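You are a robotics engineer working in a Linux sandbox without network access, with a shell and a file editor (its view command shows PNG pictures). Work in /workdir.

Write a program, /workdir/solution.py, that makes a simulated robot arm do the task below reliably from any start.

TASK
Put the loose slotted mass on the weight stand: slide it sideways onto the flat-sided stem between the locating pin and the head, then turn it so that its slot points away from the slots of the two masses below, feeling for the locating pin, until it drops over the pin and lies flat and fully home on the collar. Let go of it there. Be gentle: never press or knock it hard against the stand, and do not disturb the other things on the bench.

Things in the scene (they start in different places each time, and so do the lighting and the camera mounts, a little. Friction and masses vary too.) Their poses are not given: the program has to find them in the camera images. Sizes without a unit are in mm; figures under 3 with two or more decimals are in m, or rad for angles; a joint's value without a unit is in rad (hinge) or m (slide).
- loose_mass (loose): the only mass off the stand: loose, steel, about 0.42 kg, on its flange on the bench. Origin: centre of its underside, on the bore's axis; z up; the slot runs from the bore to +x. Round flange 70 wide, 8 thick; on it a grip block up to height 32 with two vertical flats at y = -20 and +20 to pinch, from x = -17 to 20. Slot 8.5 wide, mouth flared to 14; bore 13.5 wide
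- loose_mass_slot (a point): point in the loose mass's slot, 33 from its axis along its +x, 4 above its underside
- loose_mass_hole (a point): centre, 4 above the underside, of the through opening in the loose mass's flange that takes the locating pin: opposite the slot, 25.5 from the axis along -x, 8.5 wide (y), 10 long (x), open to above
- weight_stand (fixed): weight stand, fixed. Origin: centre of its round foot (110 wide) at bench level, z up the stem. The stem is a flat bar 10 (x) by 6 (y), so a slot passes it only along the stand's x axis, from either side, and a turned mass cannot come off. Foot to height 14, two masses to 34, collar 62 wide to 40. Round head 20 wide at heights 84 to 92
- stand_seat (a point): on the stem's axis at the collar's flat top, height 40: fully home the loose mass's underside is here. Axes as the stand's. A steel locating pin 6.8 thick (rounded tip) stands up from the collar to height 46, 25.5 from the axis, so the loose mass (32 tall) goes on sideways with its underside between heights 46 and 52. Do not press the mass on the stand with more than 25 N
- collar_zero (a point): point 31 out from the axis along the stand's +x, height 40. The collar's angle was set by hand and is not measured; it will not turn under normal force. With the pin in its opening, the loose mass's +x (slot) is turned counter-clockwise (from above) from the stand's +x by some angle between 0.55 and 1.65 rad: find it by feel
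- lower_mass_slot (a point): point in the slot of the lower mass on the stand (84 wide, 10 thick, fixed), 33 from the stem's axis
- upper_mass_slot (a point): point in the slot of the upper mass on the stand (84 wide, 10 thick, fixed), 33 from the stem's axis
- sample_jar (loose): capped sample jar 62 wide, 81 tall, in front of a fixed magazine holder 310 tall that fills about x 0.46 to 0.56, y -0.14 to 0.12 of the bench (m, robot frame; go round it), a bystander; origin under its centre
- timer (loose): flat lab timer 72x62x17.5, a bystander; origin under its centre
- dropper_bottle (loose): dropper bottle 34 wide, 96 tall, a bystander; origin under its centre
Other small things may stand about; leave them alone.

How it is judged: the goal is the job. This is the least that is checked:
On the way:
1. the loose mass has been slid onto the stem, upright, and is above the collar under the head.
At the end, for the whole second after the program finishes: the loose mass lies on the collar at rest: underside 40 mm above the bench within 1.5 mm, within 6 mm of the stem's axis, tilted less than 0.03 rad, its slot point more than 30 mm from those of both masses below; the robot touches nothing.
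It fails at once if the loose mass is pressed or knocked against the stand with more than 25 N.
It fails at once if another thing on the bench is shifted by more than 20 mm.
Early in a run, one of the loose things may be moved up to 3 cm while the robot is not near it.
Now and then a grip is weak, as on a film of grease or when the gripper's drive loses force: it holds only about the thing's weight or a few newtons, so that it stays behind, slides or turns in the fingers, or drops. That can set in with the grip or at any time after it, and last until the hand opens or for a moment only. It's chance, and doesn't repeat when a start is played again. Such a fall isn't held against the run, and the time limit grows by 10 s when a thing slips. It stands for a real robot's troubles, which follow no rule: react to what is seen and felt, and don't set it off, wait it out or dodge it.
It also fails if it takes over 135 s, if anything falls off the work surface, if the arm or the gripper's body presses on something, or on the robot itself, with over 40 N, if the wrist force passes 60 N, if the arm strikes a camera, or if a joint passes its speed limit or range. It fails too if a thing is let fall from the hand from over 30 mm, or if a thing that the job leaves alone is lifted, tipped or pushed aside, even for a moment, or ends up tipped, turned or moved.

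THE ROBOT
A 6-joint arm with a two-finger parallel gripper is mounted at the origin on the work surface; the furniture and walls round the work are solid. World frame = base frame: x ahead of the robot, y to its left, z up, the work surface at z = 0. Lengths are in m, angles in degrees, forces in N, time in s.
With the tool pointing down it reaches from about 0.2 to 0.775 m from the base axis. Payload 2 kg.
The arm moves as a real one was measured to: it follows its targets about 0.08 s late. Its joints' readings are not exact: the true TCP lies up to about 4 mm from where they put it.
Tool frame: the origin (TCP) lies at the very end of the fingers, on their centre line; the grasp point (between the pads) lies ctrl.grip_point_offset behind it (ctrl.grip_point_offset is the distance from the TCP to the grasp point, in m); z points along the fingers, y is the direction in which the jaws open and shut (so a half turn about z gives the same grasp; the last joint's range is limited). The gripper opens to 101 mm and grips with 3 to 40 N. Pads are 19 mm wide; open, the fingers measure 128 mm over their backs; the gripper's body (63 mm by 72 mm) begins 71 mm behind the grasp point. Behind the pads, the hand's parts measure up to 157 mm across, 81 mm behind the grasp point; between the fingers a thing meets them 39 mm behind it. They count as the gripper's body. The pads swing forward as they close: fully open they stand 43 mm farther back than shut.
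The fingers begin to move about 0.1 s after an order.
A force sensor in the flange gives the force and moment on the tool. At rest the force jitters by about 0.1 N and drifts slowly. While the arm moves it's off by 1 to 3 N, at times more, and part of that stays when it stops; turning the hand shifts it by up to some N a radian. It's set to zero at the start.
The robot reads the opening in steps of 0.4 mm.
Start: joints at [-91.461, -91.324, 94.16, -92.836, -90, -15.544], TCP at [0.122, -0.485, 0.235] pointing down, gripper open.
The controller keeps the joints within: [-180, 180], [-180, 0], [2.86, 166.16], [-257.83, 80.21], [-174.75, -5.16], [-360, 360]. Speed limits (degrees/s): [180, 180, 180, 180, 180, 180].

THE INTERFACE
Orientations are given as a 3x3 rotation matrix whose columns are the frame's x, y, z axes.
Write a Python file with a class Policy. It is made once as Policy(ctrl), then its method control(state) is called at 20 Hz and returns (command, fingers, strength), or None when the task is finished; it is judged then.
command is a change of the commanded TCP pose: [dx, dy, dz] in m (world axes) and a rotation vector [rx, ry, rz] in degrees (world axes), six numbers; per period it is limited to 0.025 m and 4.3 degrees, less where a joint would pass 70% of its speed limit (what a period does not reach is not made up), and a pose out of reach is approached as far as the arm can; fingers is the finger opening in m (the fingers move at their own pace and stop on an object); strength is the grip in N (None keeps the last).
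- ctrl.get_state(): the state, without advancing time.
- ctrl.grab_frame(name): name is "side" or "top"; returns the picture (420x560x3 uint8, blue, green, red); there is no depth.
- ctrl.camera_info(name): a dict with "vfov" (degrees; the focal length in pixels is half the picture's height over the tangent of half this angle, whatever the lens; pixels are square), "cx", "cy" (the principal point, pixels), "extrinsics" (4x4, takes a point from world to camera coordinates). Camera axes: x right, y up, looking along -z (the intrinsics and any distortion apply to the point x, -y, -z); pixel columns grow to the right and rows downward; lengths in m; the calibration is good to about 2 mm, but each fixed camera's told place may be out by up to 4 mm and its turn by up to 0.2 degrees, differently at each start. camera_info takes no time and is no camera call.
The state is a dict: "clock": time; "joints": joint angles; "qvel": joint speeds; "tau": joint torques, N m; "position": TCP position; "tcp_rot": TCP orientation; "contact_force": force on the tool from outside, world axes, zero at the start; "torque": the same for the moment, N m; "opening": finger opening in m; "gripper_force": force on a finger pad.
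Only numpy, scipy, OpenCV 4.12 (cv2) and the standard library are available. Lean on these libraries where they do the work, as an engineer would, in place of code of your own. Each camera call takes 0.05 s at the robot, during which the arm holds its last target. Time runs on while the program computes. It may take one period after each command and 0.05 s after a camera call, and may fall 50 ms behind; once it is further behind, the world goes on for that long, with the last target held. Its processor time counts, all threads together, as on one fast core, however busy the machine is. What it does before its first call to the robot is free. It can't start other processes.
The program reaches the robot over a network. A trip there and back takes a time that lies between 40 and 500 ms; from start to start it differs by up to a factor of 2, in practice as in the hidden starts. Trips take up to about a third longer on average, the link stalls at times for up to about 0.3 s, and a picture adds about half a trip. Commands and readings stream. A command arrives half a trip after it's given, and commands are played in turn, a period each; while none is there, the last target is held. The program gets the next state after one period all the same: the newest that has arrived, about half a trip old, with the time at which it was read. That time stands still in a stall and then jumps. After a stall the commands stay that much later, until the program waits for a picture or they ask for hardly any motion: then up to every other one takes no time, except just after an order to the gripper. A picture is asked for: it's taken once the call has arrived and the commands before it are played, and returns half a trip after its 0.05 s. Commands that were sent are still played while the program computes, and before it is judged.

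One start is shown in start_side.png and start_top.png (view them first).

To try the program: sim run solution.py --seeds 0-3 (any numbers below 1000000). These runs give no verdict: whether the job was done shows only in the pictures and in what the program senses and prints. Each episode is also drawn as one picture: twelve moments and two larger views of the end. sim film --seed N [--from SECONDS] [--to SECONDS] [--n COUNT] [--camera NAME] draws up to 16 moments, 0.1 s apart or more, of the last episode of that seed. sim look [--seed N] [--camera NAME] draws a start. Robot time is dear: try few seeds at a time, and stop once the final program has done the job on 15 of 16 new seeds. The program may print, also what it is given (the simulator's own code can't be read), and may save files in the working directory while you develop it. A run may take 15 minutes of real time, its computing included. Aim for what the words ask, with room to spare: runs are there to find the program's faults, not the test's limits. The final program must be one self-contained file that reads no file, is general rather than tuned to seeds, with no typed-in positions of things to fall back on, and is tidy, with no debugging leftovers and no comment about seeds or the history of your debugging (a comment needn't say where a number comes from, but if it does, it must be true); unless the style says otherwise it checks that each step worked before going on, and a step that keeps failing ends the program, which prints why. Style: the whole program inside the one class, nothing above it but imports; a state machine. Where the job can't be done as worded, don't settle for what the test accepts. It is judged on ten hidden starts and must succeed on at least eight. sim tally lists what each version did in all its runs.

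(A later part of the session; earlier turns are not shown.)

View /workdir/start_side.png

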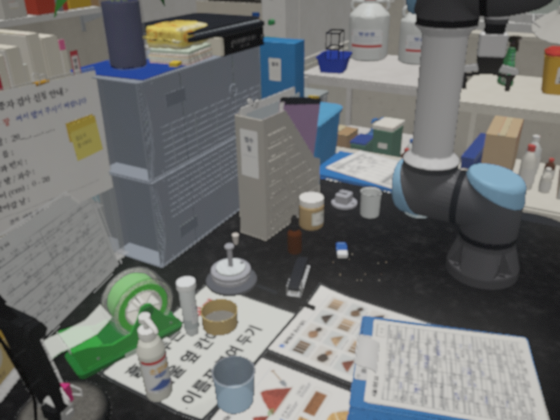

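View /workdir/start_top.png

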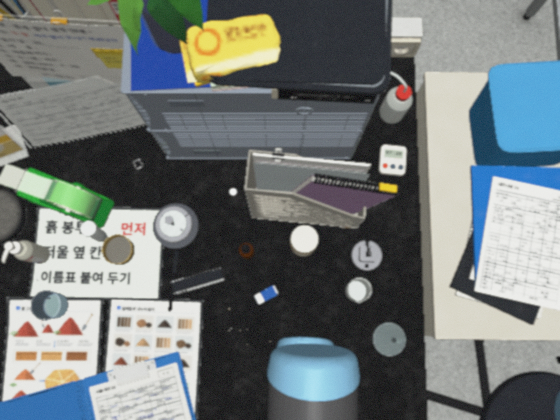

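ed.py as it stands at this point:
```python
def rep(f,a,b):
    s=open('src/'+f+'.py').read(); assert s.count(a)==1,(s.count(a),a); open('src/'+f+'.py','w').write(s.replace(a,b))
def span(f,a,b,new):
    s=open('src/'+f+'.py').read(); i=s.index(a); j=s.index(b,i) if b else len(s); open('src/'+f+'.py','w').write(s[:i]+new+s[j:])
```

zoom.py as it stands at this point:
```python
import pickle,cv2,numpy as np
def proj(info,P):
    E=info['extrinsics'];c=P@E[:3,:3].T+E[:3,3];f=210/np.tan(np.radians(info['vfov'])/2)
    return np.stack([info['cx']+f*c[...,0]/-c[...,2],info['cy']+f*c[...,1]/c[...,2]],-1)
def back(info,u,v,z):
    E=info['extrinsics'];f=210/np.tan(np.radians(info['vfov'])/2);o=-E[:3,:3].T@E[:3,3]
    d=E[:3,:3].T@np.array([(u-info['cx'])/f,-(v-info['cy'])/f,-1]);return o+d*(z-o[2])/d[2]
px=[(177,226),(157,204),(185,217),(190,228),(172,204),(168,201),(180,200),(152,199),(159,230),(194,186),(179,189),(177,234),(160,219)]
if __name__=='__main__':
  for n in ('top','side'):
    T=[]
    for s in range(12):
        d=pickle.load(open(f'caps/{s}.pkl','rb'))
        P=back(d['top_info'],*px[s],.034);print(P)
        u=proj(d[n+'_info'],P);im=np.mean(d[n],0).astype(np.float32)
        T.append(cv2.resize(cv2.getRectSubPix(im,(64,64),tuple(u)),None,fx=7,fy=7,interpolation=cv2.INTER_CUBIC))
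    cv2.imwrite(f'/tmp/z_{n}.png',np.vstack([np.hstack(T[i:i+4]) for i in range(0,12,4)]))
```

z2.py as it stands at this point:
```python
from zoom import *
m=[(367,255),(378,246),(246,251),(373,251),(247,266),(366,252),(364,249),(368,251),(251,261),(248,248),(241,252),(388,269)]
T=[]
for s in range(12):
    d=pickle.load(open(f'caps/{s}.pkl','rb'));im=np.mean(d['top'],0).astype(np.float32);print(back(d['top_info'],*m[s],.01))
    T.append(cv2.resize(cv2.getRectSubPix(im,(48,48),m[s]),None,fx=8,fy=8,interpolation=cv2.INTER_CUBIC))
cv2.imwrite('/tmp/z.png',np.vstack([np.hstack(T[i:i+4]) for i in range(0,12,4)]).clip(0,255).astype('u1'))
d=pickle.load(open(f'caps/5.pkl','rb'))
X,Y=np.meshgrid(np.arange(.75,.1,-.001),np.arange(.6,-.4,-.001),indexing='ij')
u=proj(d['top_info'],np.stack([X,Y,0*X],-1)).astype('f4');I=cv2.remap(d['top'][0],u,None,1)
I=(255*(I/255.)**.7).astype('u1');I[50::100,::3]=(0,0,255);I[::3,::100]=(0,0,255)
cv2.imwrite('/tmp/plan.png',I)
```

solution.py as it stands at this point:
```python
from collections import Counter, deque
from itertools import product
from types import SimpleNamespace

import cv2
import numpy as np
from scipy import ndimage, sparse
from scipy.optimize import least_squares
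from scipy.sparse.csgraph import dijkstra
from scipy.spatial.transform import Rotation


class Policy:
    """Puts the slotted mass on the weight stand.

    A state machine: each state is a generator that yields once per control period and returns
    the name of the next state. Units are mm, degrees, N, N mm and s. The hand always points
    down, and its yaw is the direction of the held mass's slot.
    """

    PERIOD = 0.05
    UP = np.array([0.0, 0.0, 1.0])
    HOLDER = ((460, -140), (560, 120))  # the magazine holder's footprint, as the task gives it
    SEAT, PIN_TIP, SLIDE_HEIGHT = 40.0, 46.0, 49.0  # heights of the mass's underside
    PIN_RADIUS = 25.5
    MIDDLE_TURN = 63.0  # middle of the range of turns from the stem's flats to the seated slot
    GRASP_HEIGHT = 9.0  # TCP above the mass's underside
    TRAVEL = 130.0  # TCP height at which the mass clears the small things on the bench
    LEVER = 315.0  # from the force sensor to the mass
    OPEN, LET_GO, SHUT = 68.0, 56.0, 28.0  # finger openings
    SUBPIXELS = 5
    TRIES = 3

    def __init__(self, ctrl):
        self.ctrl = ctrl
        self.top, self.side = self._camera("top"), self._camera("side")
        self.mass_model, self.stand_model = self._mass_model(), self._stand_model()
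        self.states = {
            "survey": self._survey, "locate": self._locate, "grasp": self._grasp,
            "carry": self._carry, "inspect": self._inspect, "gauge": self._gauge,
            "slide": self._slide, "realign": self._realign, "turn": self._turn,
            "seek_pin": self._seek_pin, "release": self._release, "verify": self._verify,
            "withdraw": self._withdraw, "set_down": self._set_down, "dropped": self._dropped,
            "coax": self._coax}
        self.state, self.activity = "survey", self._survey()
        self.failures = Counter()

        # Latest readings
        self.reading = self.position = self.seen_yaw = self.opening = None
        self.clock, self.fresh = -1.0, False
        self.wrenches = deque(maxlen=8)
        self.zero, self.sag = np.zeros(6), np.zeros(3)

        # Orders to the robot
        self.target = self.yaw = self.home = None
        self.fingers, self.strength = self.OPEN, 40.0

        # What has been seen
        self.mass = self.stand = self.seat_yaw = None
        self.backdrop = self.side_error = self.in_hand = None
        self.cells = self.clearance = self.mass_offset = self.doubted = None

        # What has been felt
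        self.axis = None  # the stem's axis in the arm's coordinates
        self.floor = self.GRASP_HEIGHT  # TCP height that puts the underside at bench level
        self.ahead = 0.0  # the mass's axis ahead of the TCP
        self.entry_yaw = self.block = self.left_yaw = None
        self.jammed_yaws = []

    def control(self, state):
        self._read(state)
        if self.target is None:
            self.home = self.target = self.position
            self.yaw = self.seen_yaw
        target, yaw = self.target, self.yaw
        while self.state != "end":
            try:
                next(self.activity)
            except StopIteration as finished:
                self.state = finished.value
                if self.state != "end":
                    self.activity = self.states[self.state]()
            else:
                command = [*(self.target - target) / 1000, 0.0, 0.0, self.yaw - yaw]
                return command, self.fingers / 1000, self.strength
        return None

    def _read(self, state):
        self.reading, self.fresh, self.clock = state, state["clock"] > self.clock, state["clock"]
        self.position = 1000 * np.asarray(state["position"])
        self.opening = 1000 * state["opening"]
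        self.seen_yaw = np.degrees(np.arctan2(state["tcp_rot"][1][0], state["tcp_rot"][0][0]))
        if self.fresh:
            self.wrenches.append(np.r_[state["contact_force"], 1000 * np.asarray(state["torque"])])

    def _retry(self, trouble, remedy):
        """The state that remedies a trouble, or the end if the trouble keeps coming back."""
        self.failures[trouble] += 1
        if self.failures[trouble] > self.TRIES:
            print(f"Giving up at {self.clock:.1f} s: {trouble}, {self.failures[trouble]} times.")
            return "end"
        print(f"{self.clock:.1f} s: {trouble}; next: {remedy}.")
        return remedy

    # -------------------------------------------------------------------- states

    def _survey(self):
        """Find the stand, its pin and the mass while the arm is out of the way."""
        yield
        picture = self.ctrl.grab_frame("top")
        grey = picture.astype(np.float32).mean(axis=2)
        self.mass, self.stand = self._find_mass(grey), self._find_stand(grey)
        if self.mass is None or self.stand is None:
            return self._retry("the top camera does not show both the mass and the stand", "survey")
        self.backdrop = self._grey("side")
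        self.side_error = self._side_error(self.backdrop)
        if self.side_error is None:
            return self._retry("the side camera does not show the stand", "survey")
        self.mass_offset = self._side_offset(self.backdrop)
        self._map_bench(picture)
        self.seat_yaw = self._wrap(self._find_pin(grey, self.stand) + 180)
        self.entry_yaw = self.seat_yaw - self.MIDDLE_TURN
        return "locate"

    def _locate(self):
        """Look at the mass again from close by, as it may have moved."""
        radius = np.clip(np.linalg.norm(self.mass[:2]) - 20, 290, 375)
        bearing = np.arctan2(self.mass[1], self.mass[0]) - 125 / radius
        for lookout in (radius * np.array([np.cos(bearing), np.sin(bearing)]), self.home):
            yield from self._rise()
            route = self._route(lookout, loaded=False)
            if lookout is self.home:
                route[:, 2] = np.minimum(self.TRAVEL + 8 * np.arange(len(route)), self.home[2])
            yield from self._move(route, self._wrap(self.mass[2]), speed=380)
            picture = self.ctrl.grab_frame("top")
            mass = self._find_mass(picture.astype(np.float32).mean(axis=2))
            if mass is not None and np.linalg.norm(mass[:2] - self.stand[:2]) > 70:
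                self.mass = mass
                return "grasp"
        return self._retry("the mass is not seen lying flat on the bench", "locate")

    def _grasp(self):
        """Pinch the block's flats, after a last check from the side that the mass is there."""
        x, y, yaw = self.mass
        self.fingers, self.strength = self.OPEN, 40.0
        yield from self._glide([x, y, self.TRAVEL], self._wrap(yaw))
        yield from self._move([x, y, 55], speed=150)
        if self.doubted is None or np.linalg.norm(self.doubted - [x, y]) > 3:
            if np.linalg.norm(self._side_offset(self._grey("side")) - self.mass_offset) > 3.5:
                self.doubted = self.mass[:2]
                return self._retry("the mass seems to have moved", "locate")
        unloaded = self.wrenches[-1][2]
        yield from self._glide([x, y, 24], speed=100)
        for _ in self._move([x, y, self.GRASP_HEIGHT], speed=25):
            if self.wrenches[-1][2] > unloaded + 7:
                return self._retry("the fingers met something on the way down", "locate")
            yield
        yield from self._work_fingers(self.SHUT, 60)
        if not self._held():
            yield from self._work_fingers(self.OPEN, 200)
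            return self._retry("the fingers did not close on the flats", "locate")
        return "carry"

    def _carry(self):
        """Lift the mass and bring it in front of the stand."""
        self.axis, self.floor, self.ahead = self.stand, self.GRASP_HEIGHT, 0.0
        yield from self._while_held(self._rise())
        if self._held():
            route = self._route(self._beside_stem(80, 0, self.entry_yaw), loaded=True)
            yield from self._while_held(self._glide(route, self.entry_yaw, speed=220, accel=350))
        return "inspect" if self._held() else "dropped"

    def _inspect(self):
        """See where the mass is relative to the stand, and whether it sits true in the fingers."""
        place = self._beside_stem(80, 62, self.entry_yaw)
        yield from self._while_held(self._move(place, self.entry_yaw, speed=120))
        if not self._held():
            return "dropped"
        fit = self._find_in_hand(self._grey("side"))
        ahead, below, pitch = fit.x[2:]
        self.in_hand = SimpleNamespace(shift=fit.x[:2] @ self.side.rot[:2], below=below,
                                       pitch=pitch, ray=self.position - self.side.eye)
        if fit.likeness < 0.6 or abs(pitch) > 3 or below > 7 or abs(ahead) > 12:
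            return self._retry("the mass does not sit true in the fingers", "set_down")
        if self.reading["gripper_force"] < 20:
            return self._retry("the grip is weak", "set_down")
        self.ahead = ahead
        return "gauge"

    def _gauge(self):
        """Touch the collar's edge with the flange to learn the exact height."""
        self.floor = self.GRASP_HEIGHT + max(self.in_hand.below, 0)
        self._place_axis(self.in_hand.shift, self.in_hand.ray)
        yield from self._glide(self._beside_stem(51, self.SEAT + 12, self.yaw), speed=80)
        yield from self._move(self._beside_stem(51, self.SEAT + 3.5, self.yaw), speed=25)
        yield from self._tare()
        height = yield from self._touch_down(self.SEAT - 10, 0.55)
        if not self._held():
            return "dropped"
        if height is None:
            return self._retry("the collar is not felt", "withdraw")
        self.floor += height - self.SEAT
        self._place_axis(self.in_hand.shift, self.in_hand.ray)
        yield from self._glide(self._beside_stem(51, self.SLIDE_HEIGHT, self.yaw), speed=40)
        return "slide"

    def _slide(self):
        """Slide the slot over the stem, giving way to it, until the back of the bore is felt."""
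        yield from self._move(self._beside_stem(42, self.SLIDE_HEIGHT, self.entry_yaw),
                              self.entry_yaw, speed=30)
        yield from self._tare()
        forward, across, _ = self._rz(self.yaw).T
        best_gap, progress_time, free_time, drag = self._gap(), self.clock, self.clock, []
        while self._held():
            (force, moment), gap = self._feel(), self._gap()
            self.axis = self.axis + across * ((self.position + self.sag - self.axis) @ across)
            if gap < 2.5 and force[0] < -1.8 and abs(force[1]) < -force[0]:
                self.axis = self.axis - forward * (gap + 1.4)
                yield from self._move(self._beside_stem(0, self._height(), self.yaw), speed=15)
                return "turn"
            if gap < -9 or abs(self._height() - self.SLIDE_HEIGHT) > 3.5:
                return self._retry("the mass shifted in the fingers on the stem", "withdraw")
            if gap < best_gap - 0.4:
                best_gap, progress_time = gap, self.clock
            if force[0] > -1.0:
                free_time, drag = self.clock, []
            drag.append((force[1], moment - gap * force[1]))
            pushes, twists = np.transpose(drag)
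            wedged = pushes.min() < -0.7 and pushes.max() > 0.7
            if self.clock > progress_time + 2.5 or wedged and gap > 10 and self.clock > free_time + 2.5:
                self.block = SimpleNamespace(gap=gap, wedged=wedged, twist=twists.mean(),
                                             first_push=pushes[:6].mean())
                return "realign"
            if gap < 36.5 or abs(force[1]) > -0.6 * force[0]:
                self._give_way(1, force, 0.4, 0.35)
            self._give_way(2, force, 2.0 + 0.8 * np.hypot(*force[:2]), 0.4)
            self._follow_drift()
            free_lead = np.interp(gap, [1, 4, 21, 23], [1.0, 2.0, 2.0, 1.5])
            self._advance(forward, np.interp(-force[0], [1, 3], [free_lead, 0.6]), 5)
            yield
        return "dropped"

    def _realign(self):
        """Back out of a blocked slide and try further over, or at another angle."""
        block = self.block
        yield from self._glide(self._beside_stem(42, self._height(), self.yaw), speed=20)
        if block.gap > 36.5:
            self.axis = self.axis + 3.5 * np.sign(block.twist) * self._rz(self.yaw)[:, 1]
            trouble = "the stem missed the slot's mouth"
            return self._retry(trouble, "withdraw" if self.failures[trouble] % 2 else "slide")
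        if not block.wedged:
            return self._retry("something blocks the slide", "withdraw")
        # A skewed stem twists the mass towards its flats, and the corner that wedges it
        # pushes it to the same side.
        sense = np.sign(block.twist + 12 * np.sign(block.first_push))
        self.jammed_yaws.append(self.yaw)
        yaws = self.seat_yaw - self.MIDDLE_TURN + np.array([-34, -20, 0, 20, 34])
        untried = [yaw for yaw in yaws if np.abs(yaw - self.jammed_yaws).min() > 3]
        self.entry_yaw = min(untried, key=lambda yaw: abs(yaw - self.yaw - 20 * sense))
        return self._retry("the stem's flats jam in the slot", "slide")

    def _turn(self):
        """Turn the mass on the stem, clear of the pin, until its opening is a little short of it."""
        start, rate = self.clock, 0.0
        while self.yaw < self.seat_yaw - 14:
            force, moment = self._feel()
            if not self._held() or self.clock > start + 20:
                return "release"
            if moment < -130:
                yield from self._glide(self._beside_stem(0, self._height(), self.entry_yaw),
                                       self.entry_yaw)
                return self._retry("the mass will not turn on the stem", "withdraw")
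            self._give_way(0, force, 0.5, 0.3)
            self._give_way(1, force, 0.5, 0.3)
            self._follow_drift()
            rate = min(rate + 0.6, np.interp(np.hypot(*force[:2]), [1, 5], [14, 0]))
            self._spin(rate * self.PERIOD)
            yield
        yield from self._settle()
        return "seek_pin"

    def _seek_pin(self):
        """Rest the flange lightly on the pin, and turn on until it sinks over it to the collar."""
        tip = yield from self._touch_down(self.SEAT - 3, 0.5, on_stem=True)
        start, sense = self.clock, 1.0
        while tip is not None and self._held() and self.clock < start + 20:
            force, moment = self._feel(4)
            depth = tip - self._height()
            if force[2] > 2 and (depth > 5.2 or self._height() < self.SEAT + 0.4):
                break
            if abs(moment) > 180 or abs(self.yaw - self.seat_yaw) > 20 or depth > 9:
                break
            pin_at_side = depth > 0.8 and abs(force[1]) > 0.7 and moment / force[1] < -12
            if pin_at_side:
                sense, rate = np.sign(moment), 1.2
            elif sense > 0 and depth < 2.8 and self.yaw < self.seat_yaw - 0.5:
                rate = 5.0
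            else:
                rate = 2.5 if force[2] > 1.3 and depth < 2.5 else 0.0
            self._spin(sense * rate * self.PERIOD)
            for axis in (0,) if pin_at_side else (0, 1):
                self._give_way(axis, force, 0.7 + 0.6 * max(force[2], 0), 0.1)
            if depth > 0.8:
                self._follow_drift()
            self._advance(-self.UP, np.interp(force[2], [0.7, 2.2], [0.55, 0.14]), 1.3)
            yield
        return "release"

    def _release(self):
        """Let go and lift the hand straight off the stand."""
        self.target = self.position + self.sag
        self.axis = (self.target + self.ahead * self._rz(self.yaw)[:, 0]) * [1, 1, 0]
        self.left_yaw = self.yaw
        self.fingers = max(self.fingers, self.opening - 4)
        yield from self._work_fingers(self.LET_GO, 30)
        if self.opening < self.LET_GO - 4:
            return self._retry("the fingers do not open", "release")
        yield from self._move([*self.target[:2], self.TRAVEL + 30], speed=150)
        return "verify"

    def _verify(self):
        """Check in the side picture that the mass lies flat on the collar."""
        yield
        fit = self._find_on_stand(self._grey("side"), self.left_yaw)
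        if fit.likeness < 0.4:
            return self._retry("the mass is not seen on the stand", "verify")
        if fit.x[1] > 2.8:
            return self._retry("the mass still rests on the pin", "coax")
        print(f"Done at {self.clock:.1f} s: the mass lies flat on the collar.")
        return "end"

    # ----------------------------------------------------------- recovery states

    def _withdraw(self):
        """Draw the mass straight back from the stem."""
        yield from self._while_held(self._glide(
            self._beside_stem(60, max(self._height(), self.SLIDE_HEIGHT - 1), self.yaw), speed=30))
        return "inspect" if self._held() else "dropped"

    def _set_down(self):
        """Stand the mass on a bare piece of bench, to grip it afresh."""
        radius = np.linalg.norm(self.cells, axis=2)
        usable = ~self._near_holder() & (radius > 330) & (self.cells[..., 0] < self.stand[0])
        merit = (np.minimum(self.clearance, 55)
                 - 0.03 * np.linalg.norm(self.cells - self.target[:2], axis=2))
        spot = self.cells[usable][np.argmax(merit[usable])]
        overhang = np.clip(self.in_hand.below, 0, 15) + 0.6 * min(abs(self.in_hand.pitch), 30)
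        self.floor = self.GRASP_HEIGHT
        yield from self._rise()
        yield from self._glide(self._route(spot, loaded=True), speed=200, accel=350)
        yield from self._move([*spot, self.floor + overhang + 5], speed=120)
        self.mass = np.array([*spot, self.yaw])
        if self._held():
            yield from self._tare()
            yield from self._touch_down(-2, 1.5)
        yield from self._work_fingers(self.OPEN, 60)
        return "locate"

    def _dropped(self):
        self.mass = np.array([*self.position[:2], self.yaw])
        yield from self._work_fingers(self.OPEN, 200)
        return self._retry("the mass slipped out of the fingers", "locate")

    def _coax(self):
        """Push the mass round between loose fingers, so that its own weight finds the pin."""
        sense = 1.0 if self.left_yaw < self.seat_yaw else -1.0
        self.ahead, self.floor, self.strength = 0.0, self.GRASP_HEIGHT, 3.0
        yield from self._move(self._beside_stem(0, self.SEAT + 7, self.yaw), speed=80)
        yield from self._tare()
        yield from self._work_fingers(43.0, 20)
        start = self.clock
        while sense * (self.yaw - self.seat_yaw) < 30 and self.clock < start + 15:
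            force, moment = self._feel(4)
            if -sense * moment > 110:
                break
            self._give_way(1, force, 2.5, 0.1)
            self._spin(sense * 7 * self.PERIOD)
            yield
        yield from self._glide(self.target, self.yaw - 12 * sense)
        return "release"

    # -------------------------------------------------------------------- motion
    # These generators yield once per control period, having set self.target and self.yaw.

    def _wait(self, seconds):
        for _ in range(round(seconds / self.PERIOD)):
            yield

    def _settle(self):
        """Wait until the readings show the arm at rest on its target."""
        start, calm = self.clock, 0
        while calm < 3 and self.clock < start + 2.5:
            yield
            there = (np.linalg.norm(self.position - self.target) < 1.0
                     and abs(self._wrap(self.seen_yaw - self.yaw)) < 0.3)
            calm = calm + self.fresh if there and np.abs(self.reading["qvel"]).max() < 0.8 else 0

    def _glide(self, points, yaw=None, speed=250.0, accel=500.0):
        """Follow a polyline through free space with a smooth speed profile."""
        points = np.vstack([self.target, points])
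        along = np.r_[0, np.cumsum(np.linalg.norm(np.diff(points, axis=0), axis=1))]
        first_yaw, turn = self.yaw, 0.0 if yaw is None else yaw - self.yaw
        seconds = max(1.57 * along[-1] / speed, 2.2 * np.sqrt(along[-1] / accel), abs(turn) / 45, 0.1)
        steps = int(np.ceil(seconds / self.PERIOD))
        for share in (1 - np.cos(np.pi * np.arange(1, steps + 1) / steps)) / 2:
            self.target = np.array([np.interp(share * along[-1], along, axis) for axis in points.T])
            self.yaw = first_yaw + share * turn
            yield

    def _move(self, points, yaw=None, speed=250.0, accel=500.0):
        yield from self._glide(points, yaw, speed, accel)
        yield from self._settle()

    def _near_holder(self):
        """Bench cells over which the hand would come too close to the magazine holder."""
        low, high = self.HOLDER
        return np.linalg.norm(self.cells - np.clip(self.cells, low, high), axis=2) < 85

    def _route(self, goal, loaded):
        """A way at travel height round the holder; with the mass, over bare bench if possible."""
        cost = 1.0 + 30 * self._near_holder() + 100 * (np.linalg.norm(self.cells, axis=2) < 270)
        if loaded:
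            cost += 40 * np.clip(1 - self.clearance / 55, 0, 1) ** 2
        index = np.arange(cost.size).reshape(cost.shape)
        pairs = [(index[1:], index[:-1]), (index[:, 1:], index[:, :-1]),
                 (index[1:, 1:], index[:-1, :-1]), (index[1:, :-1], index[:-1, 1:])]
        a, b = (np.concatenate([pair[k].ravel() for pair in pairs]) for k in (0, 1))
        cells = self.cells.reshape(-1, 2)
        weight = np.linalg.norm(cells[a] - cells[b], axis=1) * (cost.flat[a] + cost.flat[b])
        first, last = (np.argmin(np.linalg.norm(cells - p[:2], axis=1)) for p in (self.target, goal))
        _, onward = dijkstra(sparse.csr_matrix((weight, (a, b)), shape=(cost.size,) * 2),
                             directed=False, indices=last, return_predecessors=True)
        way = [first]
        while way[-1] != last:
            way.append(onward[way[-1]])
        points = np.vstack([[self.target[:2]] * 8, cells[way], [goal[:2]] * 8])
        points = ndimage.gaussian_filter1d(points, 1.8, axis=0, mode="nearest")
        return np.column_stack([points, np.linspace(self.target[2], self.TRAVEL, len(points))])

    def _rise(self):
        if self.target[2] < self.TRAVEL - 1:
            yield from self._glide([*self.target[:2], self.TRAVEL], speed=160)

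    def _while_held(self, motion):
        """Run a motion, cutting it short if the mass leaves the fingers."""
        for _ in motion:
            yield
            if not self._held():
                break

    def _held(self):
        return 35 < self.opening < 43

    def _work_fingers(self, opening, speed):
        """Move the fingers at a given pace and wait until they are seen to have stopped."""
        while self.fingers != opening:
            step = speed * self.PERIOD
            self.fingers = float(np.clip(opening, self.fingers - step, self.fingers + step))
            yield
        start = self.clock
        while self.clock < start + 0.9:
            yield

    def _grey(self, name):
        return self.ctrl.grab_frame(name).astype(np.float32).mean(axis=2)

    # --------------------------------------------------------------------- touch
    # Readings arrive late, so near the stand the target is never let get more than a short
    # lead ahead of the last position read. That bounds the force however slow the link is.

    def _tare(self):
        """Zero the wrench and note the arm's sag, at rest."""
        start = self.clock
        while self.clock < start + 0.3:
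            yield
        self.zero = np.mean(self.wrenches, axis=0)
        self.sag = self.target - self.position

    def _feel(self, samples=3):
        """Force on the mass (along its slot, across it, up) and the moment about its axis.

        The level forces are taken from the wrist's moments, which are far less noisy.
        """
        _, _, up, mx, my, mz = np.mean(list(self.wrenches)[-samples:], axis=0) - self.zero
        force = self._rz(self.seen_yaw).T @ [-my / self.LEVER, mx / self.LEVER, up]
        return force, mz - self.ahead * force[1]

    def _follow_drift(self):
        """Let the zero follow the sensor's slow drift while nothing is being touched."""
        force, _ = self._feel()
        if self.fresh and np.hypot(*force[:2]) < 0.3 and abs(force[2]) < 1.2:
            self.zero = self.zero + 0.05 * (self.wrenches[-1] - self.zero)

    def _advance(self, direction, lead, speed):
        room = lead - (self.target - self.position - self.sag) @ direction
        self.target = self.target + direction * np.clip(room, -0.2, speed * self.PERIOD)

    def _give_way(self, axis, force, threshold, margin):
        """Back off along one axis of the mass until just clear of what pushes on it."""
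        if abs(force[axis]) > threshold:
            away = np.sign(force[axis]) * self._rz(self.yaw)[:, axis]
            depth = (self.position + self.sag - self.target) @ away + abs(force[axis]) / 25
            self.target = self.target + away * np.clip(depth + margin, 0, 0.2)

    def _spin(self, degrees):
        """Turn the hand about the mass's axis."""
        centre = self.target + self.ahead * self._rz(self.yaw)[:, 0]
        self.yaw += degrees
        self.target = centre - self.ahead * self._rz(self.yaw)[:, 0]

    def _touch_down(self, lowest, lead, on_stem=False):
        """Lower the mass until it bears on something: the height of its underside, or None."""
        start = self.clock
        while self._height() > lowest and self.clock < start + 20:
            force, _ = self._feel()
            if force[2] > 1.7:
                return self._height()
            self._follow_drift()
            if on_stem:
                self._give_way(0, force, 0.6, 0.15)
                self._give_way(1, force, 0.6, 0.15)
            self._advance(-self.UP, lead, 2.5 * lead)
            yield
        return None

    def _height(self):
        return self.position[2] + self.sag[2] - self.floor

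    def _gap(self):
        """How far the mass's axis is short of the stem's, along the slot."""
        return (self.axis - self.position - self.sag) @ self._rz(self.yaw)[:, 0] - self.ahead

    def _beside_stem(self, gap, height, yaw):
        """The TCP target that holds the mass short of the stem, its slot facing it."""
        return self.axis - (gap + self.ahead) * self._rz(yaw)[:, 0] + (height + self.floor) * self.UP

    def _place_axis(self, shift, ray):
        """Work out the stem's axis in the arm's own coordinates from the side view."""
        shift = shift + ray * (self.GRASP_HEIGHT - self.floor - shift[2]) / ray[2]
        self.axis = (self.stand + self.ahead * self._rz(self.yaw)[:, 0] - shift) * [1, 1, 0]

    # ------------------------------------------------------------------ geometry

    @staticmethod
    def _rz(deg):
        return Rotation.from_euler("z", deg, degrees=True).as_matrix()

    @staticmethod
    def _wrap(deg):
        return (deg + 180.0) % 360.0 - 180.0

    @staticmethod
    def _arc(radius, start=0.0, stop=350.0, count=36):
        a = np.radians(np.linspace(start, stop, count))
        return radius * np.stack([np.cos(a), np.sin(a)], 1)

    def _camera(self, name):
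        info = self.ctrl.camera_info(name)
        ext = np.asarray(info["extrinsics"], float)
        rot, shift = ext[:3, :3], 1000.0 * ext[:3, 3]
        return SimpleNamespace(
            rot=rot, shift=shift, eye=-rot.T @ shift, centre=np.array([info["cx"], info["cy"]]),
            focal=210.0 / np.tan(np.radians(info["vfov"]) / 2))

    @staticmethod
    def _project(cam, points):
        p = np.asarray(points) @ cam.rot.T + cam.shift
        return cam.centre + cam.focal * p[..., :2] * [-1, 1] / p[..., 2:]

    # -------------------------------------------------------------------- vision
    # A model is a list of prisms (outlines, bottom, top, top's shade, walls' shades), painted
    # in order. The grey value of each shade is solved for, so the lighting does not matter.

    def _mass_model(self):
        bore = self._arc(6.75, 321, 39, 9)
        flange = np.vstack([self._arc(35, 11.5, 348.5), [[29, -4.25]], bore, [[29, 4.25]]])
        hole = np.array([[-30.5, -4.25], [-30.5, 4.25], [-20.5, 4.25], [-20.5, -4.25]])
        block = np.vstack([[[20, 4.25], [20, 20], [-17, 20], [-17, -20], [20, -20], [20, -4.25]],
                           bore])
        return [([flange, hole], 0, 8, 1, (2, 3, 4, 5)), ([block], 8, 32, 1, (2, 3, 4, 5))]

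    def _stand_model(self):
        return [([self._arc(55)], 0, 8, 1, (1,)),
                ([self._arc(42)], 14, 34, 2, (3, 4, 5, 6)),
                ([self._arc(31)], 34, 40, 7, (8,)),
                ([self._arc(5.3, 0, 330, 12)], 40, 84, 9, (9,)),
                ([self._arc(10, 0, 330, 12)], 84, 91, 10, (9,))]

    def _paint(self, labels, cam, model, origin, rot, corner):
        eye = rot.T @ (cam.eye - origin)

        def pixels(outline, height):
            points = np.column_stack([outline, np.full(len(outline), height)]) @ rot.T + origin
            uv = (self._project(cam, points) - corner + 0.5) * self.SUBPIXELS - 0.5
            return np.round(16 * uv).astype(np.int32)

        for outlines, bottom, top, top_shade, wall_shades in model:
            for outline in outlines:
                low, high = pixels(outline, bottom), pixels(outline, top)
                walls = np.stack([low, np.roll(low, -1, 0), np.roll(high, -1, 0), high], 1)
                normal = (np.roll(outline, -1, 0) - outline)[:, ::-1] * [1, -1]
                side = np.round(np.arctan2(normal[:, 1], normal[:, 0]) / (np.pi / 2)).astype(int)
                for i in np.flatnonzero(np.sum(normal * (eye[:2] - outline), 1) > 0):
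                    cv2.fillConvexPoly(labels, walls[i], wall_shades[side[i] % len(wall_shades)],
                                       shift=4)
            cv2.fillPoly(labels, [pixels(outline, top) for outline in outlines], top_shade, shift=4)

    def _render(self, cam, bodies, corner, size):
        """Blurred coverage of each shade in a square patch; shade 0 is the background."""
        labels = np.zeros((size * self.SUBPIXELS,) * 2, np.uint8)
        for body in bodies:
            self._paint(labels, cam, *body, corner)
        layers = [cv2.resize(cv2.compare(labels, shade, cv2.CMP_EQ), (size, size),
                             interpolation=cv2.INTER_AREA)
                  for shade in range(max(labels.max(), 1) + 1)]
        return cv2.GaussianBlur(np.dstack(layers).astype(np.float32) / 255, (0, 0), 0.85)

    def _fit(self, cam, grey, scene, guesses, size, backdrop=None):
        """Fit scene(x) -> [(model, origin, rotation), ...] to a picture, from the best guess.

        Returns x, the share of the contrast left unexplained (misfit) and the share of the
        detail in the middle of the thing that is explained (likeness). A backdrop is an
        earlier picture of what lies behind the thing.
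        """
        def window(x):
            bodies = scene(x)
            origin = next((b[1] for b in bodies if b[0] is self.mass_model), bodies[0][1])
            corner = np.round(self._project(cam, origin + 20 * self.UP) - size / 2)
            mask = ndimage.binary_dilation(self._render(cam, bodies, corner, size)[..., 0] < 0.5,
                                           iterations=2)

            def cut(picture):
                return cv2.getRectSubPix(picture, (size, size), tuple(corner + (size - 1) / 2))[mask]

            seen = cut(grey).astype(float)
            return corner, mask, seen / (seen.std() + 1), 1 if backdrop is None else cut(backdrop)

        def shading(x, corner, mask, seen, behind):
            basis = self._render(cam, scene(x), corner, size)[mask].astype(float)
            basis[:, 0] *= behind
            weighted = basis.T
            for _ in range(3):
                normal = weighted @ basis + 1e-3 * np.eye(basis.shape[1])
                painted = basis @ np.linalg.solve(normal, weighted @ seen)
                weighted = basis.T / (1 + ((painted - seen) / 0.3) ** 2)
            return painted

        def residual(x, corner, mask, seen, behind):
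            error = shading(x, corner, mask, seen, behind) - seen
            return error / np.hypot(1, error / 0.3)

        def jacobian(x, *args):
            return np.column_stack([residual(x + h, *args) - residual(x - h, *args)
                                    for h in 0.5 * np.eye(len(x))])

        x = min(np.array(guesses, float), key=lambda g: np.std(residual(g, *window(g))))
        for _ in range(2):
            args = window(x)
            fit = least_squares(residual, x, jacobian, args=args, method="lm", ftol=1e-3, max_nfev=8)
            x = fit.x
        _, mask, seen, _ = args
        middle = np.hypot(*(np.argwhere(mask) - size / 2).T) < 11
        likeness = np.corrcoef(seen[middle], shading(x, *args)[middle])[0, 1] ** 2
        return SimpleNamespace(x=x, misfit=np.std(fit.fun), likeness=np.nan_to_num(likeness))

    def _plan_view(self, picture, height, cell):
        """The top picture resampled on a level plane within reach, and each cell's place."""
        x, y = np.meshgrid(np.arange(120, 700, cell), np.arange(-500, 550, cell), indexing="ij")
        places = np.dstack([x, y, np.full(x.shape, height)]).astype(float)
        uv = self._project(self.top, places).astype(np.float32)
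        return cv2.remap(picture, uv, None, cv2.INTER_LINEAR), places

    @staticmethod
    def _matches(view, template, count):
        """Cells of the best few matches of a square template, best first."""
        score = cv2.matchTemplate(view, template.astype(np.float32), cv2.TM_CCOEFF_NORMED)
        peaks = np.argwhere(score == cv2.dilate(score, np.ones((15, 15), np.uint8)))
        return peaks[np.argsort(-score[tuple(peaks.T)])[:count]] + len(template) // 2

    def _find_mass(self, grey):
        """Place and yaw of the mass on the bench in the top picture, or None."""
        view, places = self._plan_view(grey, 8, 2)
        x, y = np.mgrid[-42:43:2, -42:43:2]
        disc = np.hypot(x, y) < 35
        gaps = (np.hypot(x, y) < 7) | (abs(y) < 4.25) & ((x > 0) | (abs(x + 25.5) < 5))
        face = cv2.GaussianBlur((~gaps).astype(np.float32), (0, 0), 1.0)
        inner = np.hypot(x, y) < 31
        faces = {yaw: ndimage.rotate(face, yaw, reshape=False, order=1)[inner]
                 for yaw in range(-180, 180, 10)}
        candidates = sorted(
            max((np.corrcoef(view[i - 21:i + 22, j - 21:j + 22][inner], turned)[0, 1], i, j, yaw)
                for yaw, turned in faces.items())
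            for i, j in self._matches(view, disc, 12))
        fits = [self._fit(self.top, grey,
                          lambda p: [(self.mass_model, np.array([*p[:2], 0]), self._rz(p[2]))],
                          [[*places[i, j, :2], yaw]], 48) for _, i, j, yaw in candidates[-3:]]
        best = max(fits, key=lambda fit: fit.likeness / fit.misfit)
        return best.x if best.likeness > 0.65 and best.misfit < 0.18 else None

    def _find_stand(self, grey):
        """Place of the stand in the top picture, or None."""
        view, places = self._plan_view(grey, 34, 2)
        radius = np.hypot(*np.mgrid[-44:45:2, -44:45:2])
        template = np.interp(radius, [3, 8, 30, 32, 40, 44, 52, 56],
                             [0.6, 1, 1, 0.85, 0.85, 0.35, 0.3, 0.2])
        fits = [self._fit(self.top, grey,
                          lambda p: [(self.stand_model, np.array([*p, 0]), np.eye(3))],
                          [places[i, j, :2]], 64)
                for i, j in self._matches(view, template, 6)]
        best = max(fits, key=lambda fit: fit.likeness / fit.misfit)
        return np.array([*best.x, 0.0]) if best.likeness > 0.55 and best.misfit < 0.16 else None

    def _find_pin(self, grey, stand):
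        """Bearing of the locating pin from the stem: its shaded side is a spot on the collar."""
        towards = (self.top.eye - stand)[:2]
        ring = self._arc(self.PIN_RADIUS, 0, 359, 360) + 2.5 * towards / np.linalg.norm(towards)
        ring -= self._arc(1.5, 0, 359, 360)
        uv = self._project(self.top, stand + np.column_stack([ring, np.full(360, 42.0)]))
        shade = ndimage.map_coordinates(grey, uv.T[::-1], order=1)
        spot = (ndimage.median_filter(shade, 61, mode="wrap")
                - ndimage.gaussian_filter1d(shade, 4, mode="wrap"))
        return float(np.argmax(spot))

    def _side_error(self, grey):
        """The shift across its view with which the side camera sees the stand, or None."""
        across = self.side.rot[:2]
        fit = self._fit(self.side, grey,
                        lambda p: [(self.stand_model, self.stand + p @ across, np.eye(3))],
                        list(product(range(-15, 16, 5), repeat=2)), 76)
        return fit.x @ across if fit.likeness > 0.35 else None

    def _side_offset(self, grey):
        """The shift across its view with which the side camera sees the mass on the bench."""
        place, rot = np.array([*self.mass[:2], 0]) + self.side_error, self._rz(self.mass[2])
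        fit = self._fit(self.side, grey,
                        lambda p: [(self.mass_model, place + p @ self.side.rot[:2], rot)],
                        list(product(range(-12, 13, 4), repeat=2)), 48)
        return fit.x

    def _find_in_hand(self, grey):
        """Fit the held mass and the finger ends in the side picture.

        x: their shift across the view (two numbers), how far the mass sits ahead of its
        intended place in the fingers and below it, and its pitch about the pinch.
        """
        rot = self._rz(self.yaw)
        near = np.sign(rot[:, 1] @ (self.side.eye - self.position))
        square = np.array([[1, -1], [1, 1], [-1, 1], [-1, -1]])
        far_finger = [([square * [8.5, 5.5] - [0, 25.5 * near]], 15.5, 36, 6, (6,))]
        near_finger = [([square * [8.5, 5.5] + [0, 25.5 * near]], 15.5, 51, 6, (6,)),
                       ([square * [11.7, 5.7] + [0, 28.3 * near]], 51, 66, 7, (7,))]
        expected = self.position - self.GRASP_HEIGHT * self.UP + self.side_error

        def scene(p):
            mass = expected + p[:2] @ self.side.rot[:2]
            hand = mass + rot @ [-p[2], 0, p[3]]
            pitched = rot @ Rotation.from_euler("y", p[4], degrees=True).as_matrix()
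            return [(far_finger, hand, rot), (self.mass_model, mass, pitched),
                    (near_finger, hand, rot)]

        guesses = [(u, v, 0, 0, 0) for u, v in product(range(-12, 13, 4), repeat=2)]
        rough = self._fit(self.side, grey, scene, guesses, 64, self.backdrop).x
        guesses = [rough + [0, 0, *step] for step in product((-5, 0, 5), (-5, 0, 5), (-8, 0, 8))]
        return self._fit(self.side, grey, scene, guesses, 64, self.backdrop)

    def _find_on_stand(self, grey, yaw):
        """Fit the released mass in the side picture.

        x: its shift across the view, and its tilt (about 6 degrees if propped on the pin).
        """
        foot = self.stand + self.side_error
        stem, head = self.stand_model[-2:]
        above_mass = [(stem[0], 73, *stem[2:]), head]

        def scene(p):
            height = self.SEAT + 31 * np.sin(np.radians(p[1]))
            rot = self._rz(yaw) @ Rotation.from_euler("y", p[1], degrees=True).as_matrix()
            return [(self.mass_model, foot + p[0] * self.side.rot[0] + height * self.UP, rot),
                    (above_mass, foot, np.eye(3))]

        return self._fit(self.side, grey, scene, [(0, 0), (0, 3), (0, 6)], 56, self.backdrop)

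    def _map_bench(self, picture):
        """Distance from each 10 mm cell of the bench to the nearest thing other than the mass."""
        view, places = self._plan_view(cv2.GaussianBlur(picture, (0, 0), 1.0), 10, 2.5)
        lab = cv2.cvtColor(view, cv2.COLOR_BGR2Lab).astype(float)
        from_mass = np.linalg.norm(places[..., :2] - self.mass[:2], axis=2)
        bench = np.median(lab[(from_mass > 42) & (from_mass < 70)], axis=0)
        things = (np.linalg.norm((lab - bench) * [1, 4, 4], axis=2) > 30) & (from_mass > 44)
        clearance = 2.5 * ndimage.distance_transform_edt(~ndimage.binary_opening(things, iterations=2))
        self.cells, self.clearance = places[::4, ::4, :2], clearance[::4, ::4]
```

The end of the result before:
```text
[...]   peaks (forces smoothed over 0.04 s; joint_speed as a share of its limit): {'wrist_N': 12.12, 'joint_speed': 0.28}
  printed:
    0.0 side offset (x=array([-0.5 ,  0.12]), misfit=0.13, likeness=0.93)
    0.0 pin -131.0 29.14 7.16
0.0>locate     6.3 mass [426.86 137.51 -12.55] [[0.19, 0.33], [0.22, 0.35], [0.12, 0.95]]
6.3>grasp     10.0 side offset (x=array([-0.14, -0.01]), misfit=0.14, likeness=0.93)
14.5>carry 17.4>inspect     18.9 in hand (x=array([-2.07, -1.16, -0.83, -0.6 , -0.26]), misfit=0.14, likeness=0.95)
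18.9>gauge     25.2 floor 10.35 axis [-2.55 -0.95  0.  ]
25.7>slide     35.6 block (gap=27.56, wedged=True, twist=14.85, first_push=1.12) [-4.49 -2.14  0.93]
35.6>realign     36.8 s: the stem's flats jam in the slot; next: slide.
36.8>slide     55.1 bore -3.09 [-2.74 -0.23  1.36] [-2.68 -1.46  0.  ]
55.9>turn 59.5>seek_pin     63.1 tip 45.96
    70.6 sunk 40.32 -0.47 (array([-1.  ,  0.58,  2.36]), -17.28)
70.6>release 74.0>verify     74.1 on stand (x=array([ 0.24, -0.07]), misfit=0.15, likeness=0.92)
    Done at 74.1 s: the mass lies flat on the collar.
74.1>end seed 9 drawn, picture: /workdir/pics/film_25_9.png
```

```bash
cd /workdir; python3 plot.py logs/6.pkl 37 62
```

View /tmp/p.png

View /workdir/pics/film_25_9.png

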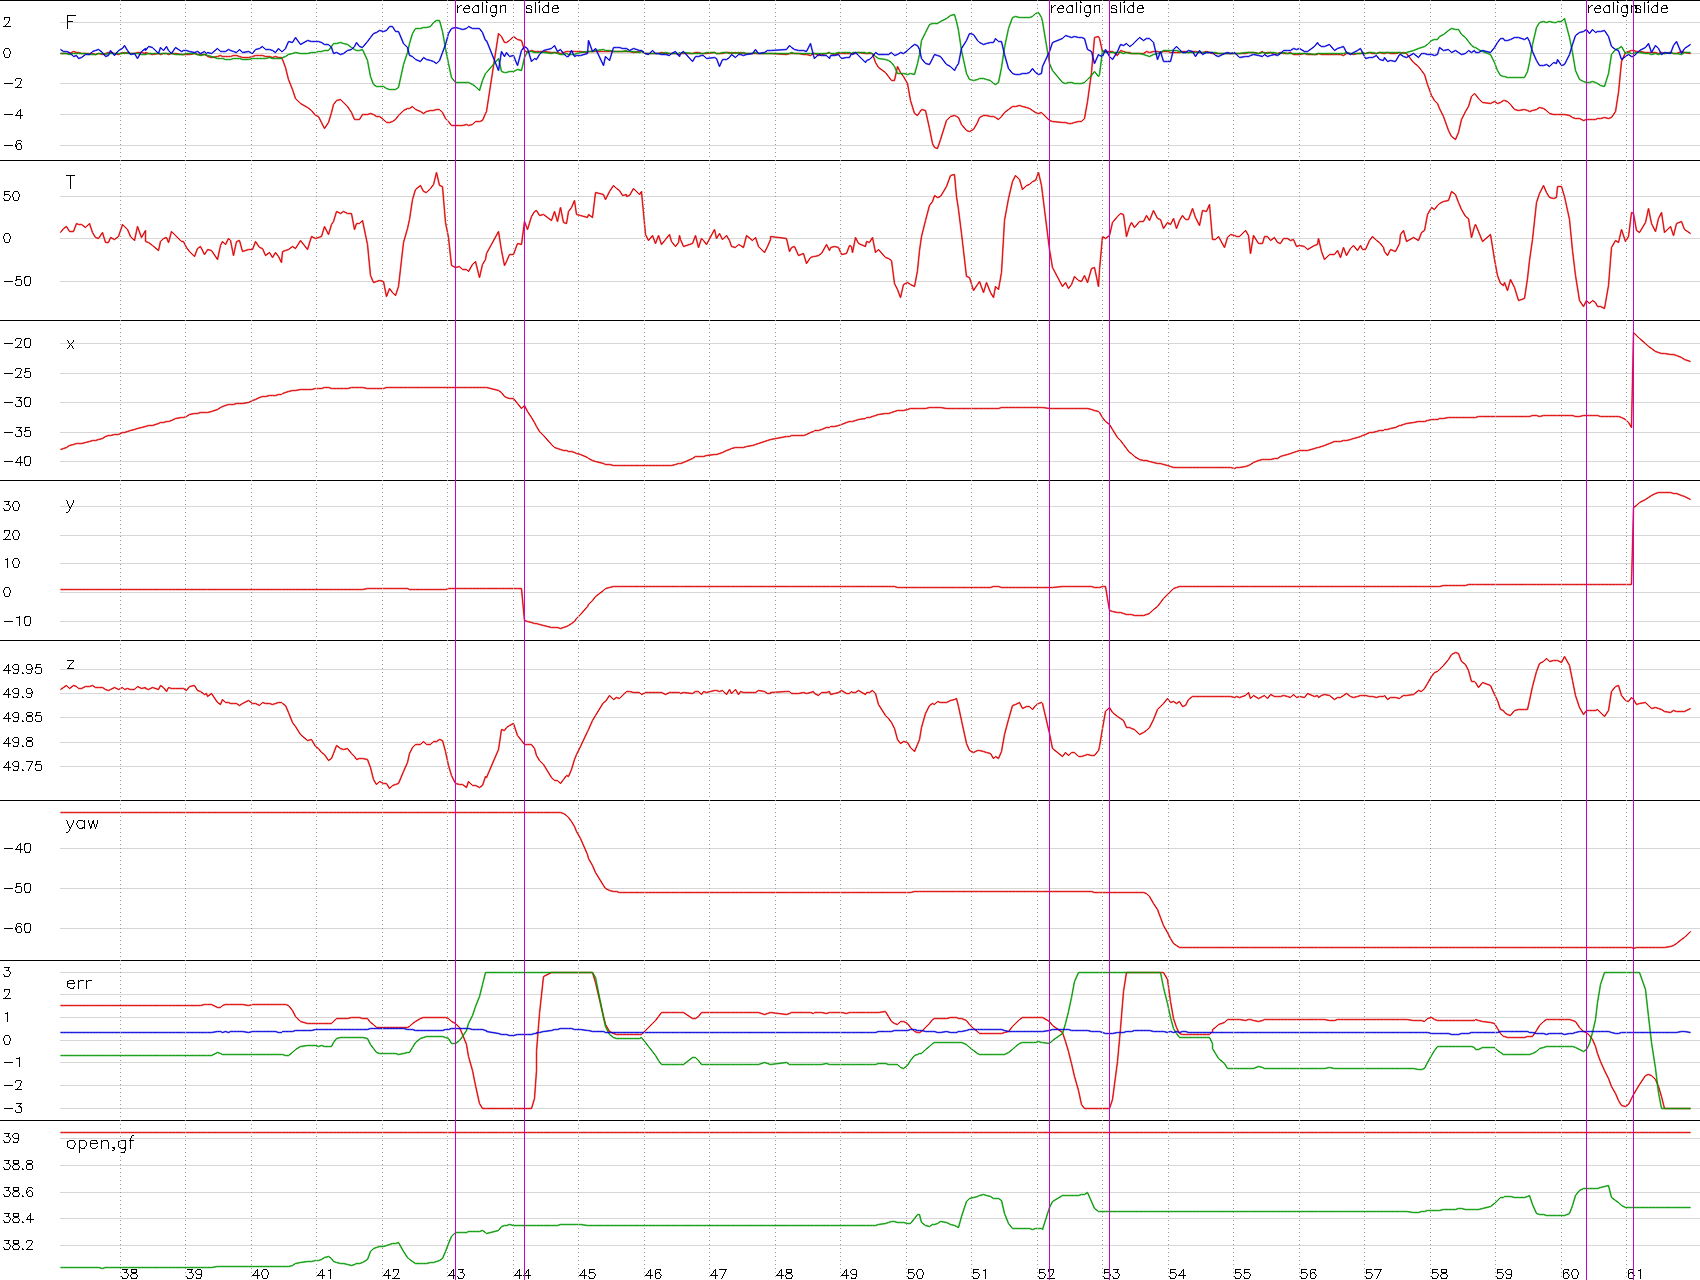

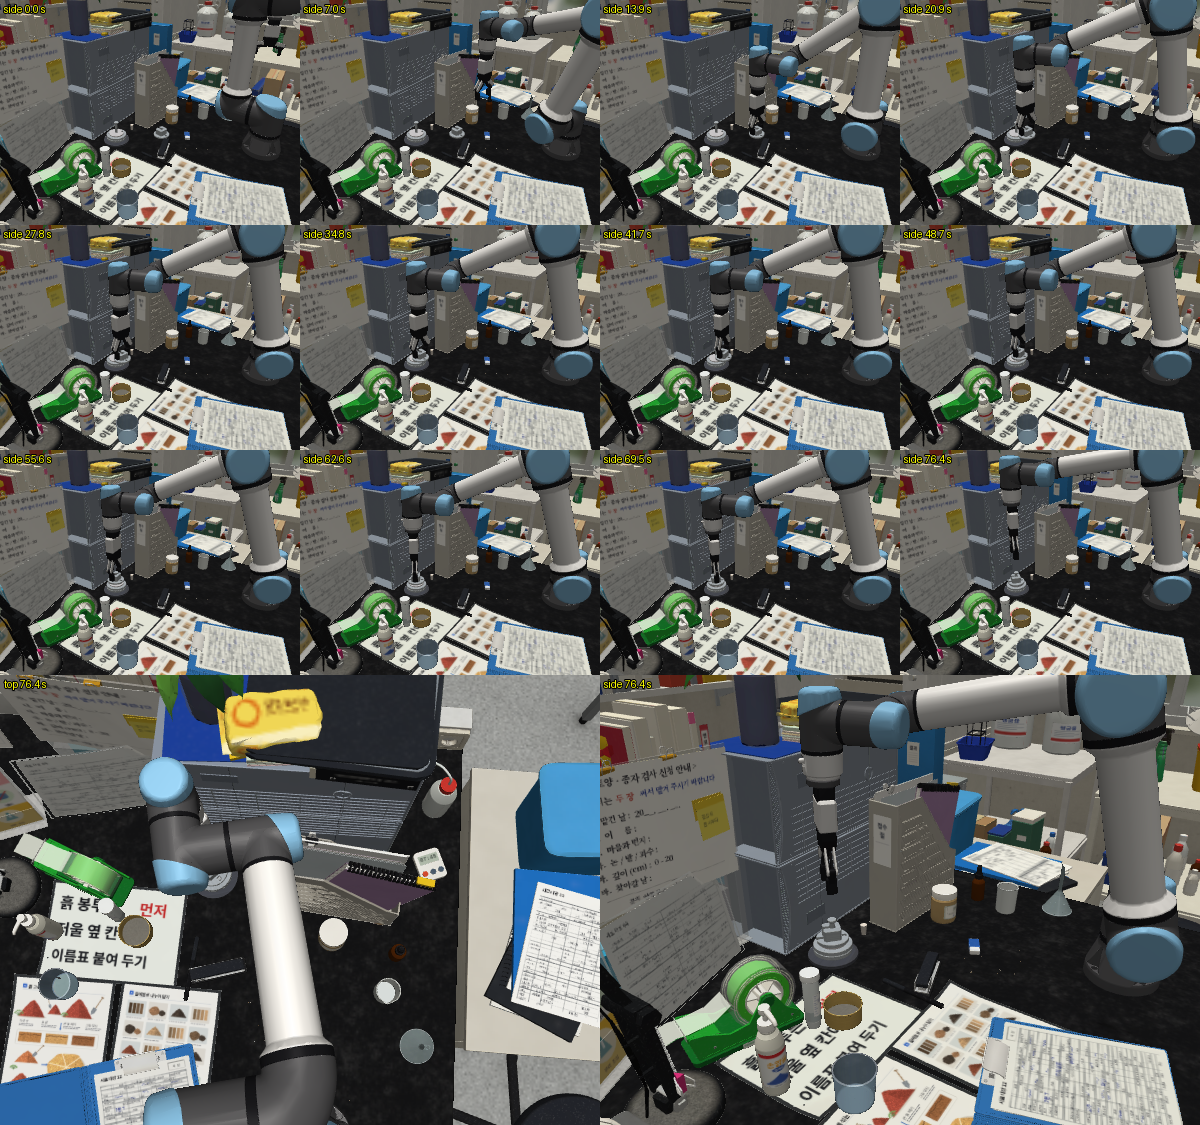

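```bash
cd /workdir; python3 - <<'E'
from ed import *
span('head','        # A skewed stem','        return self._retry("the stem\'s flats jam','''        # A skewed stem twists and pushes the mass towards its flats, though only faintly.
        # After two jams the depths tell more: the worse the angle, the sooner it jams.
        self.jams[self.yaw] = block.gap
        best, worst = min(self.jams, key=self.jams.get), max(self.jams, key=self.jams.get)
        sense = np.sign(best - worst or block.twist + 10 * block.first_push)
        yaws = self.seat_yaw - self.MIDDLE_TURN + np.array([-34, -20, 0, 20, 34])
        untried = [yaw for yaw in yaws if np.abs(yaw - list(self.jams)).min() > 3]
        self.entry_yaw = min(untried, key=lambda yaw: abs(yaw - best - 20 * sense))
''')
rep('head','self.jammed_yaws = []','self.jams = {}  # the gap at which the slide jammed, by yaw')
E
cat > pk.py <<'E'
import pickle,sys,numpy as np,itertools
for s in sys.argv[1:]:
    L=pickle.load(open(f'logs/{s}.pkl','rb'))['log'];o=[]
    for k,g in itertools.groupby(L,lambda l:l['tag']+('O' if l['tag']=='grasp' and l['opening']>.066 else '')):
        g=list(g);T=np.array([l['torque'][:2] for l in g])/.315;F=np.array([l['contact_force'][2] for l in g])
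        if len(g)>3:o.append('%s %.0f/%.0f'%(k,np.linalg.norm(T,axis=1).max(),F.max()))
    print(s,' '.join(o))
E
python3 pk.py 0 1 3 4 5 6 7 9 11
cat > routes.py <<'E'
import pickle,sys,numpy as np,cv2
from zoom import proj
T=[]
for s in sys.argv[1:]:
    d=pickle.load(open(f'logs/{s}.pkl','rb'));I=cv2.resize(d['pics'][0][2],None,fx=2,fy=2)
    for l in d['log'][::4]:
        if l['tag'] in('carry','set_down'): cv2.circle(I,tuple((2*proj(d['top_info'],l['position']*[1,1,0])).astype(int)),30,(0,200,0),1)
    T.append(I[300:750,240:860])
cv2.imwrite('/tmp/z.png',np.hstack(T))
E
python3 routes.py 5 6 11
```

View /tmp/z.png

```text
0 locate 1/1 graspO 1/1 grasp 5/13 carry 4/12 inspect 1/-3 gauge 3/0 slide 7/2 realign 6/-4 slide 7/-0 turn 1/-4 seek_pin 5/-1 release 5/2
1 locate 1/2 graspO 1/2 grasp 9/12 carry 6/12 inspect 0/-2 gauge 2/1 slide 8/3 turn 0/-2 seek_pin 3/1 release 2/3
3 locate 1/1 graspO 0/1 grasp 8/13 carry 6/10 inspect 0/-3 gauge 4/3 slide 9/5 turn 0/-3 seek_pin 3/1 release 4/6
4 locate 3/2 graspO 1/2 grasp 6/20 carry 4/11 inspect 1/-2 gauge 2/2 slide 7/2 turn 1/-3 seek_pin 1/0 release 3/2
5 locate 1/3 graspO 1/2 locate 1/1 graspO 1/2 grasp 7/20 carry 5/12 inspect 0/-2 gauge 2/1 slide 7/1 turn 1/-4 seek_pin 2/0 release 3/2
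6 locate 1/2 graspO 1/2 locate 1/2 graspO 1/2 grasp 8/17 carry 5/10 inspect 0/-2 gauge 3/3 slide 5/4 realign 5/-2 slide 7/-2 realign 5/-2 slide 6/-2 realign 5/-2 slide 8/1 turn 0/-3 seek_pin 3/2 release 4/5
7 locate 1/2 graspO 1/1 grasp 8/12 carry 2/12 inspect 0/-3 gauge 3/2 slide 6/2 turn 0/-3 seek_pin 2/-0 release 3/2
9 locate 3/1 graspO 0/1 grasp 8/12 carry 6/9 inspect 1/-4 gauge 2/1 slide 5/1 realign 5/-4 slide 8/-1 turn 0/-5 seek_pin 2/-1 release 3/1
11 locate 1/2 graspO 1/2 grasp 7/20 carry 3/12 inspect 0/-3 gauge 2/0 slide 6/1 turn 0/-4 seek_pin 2/-0 release 3/2
```

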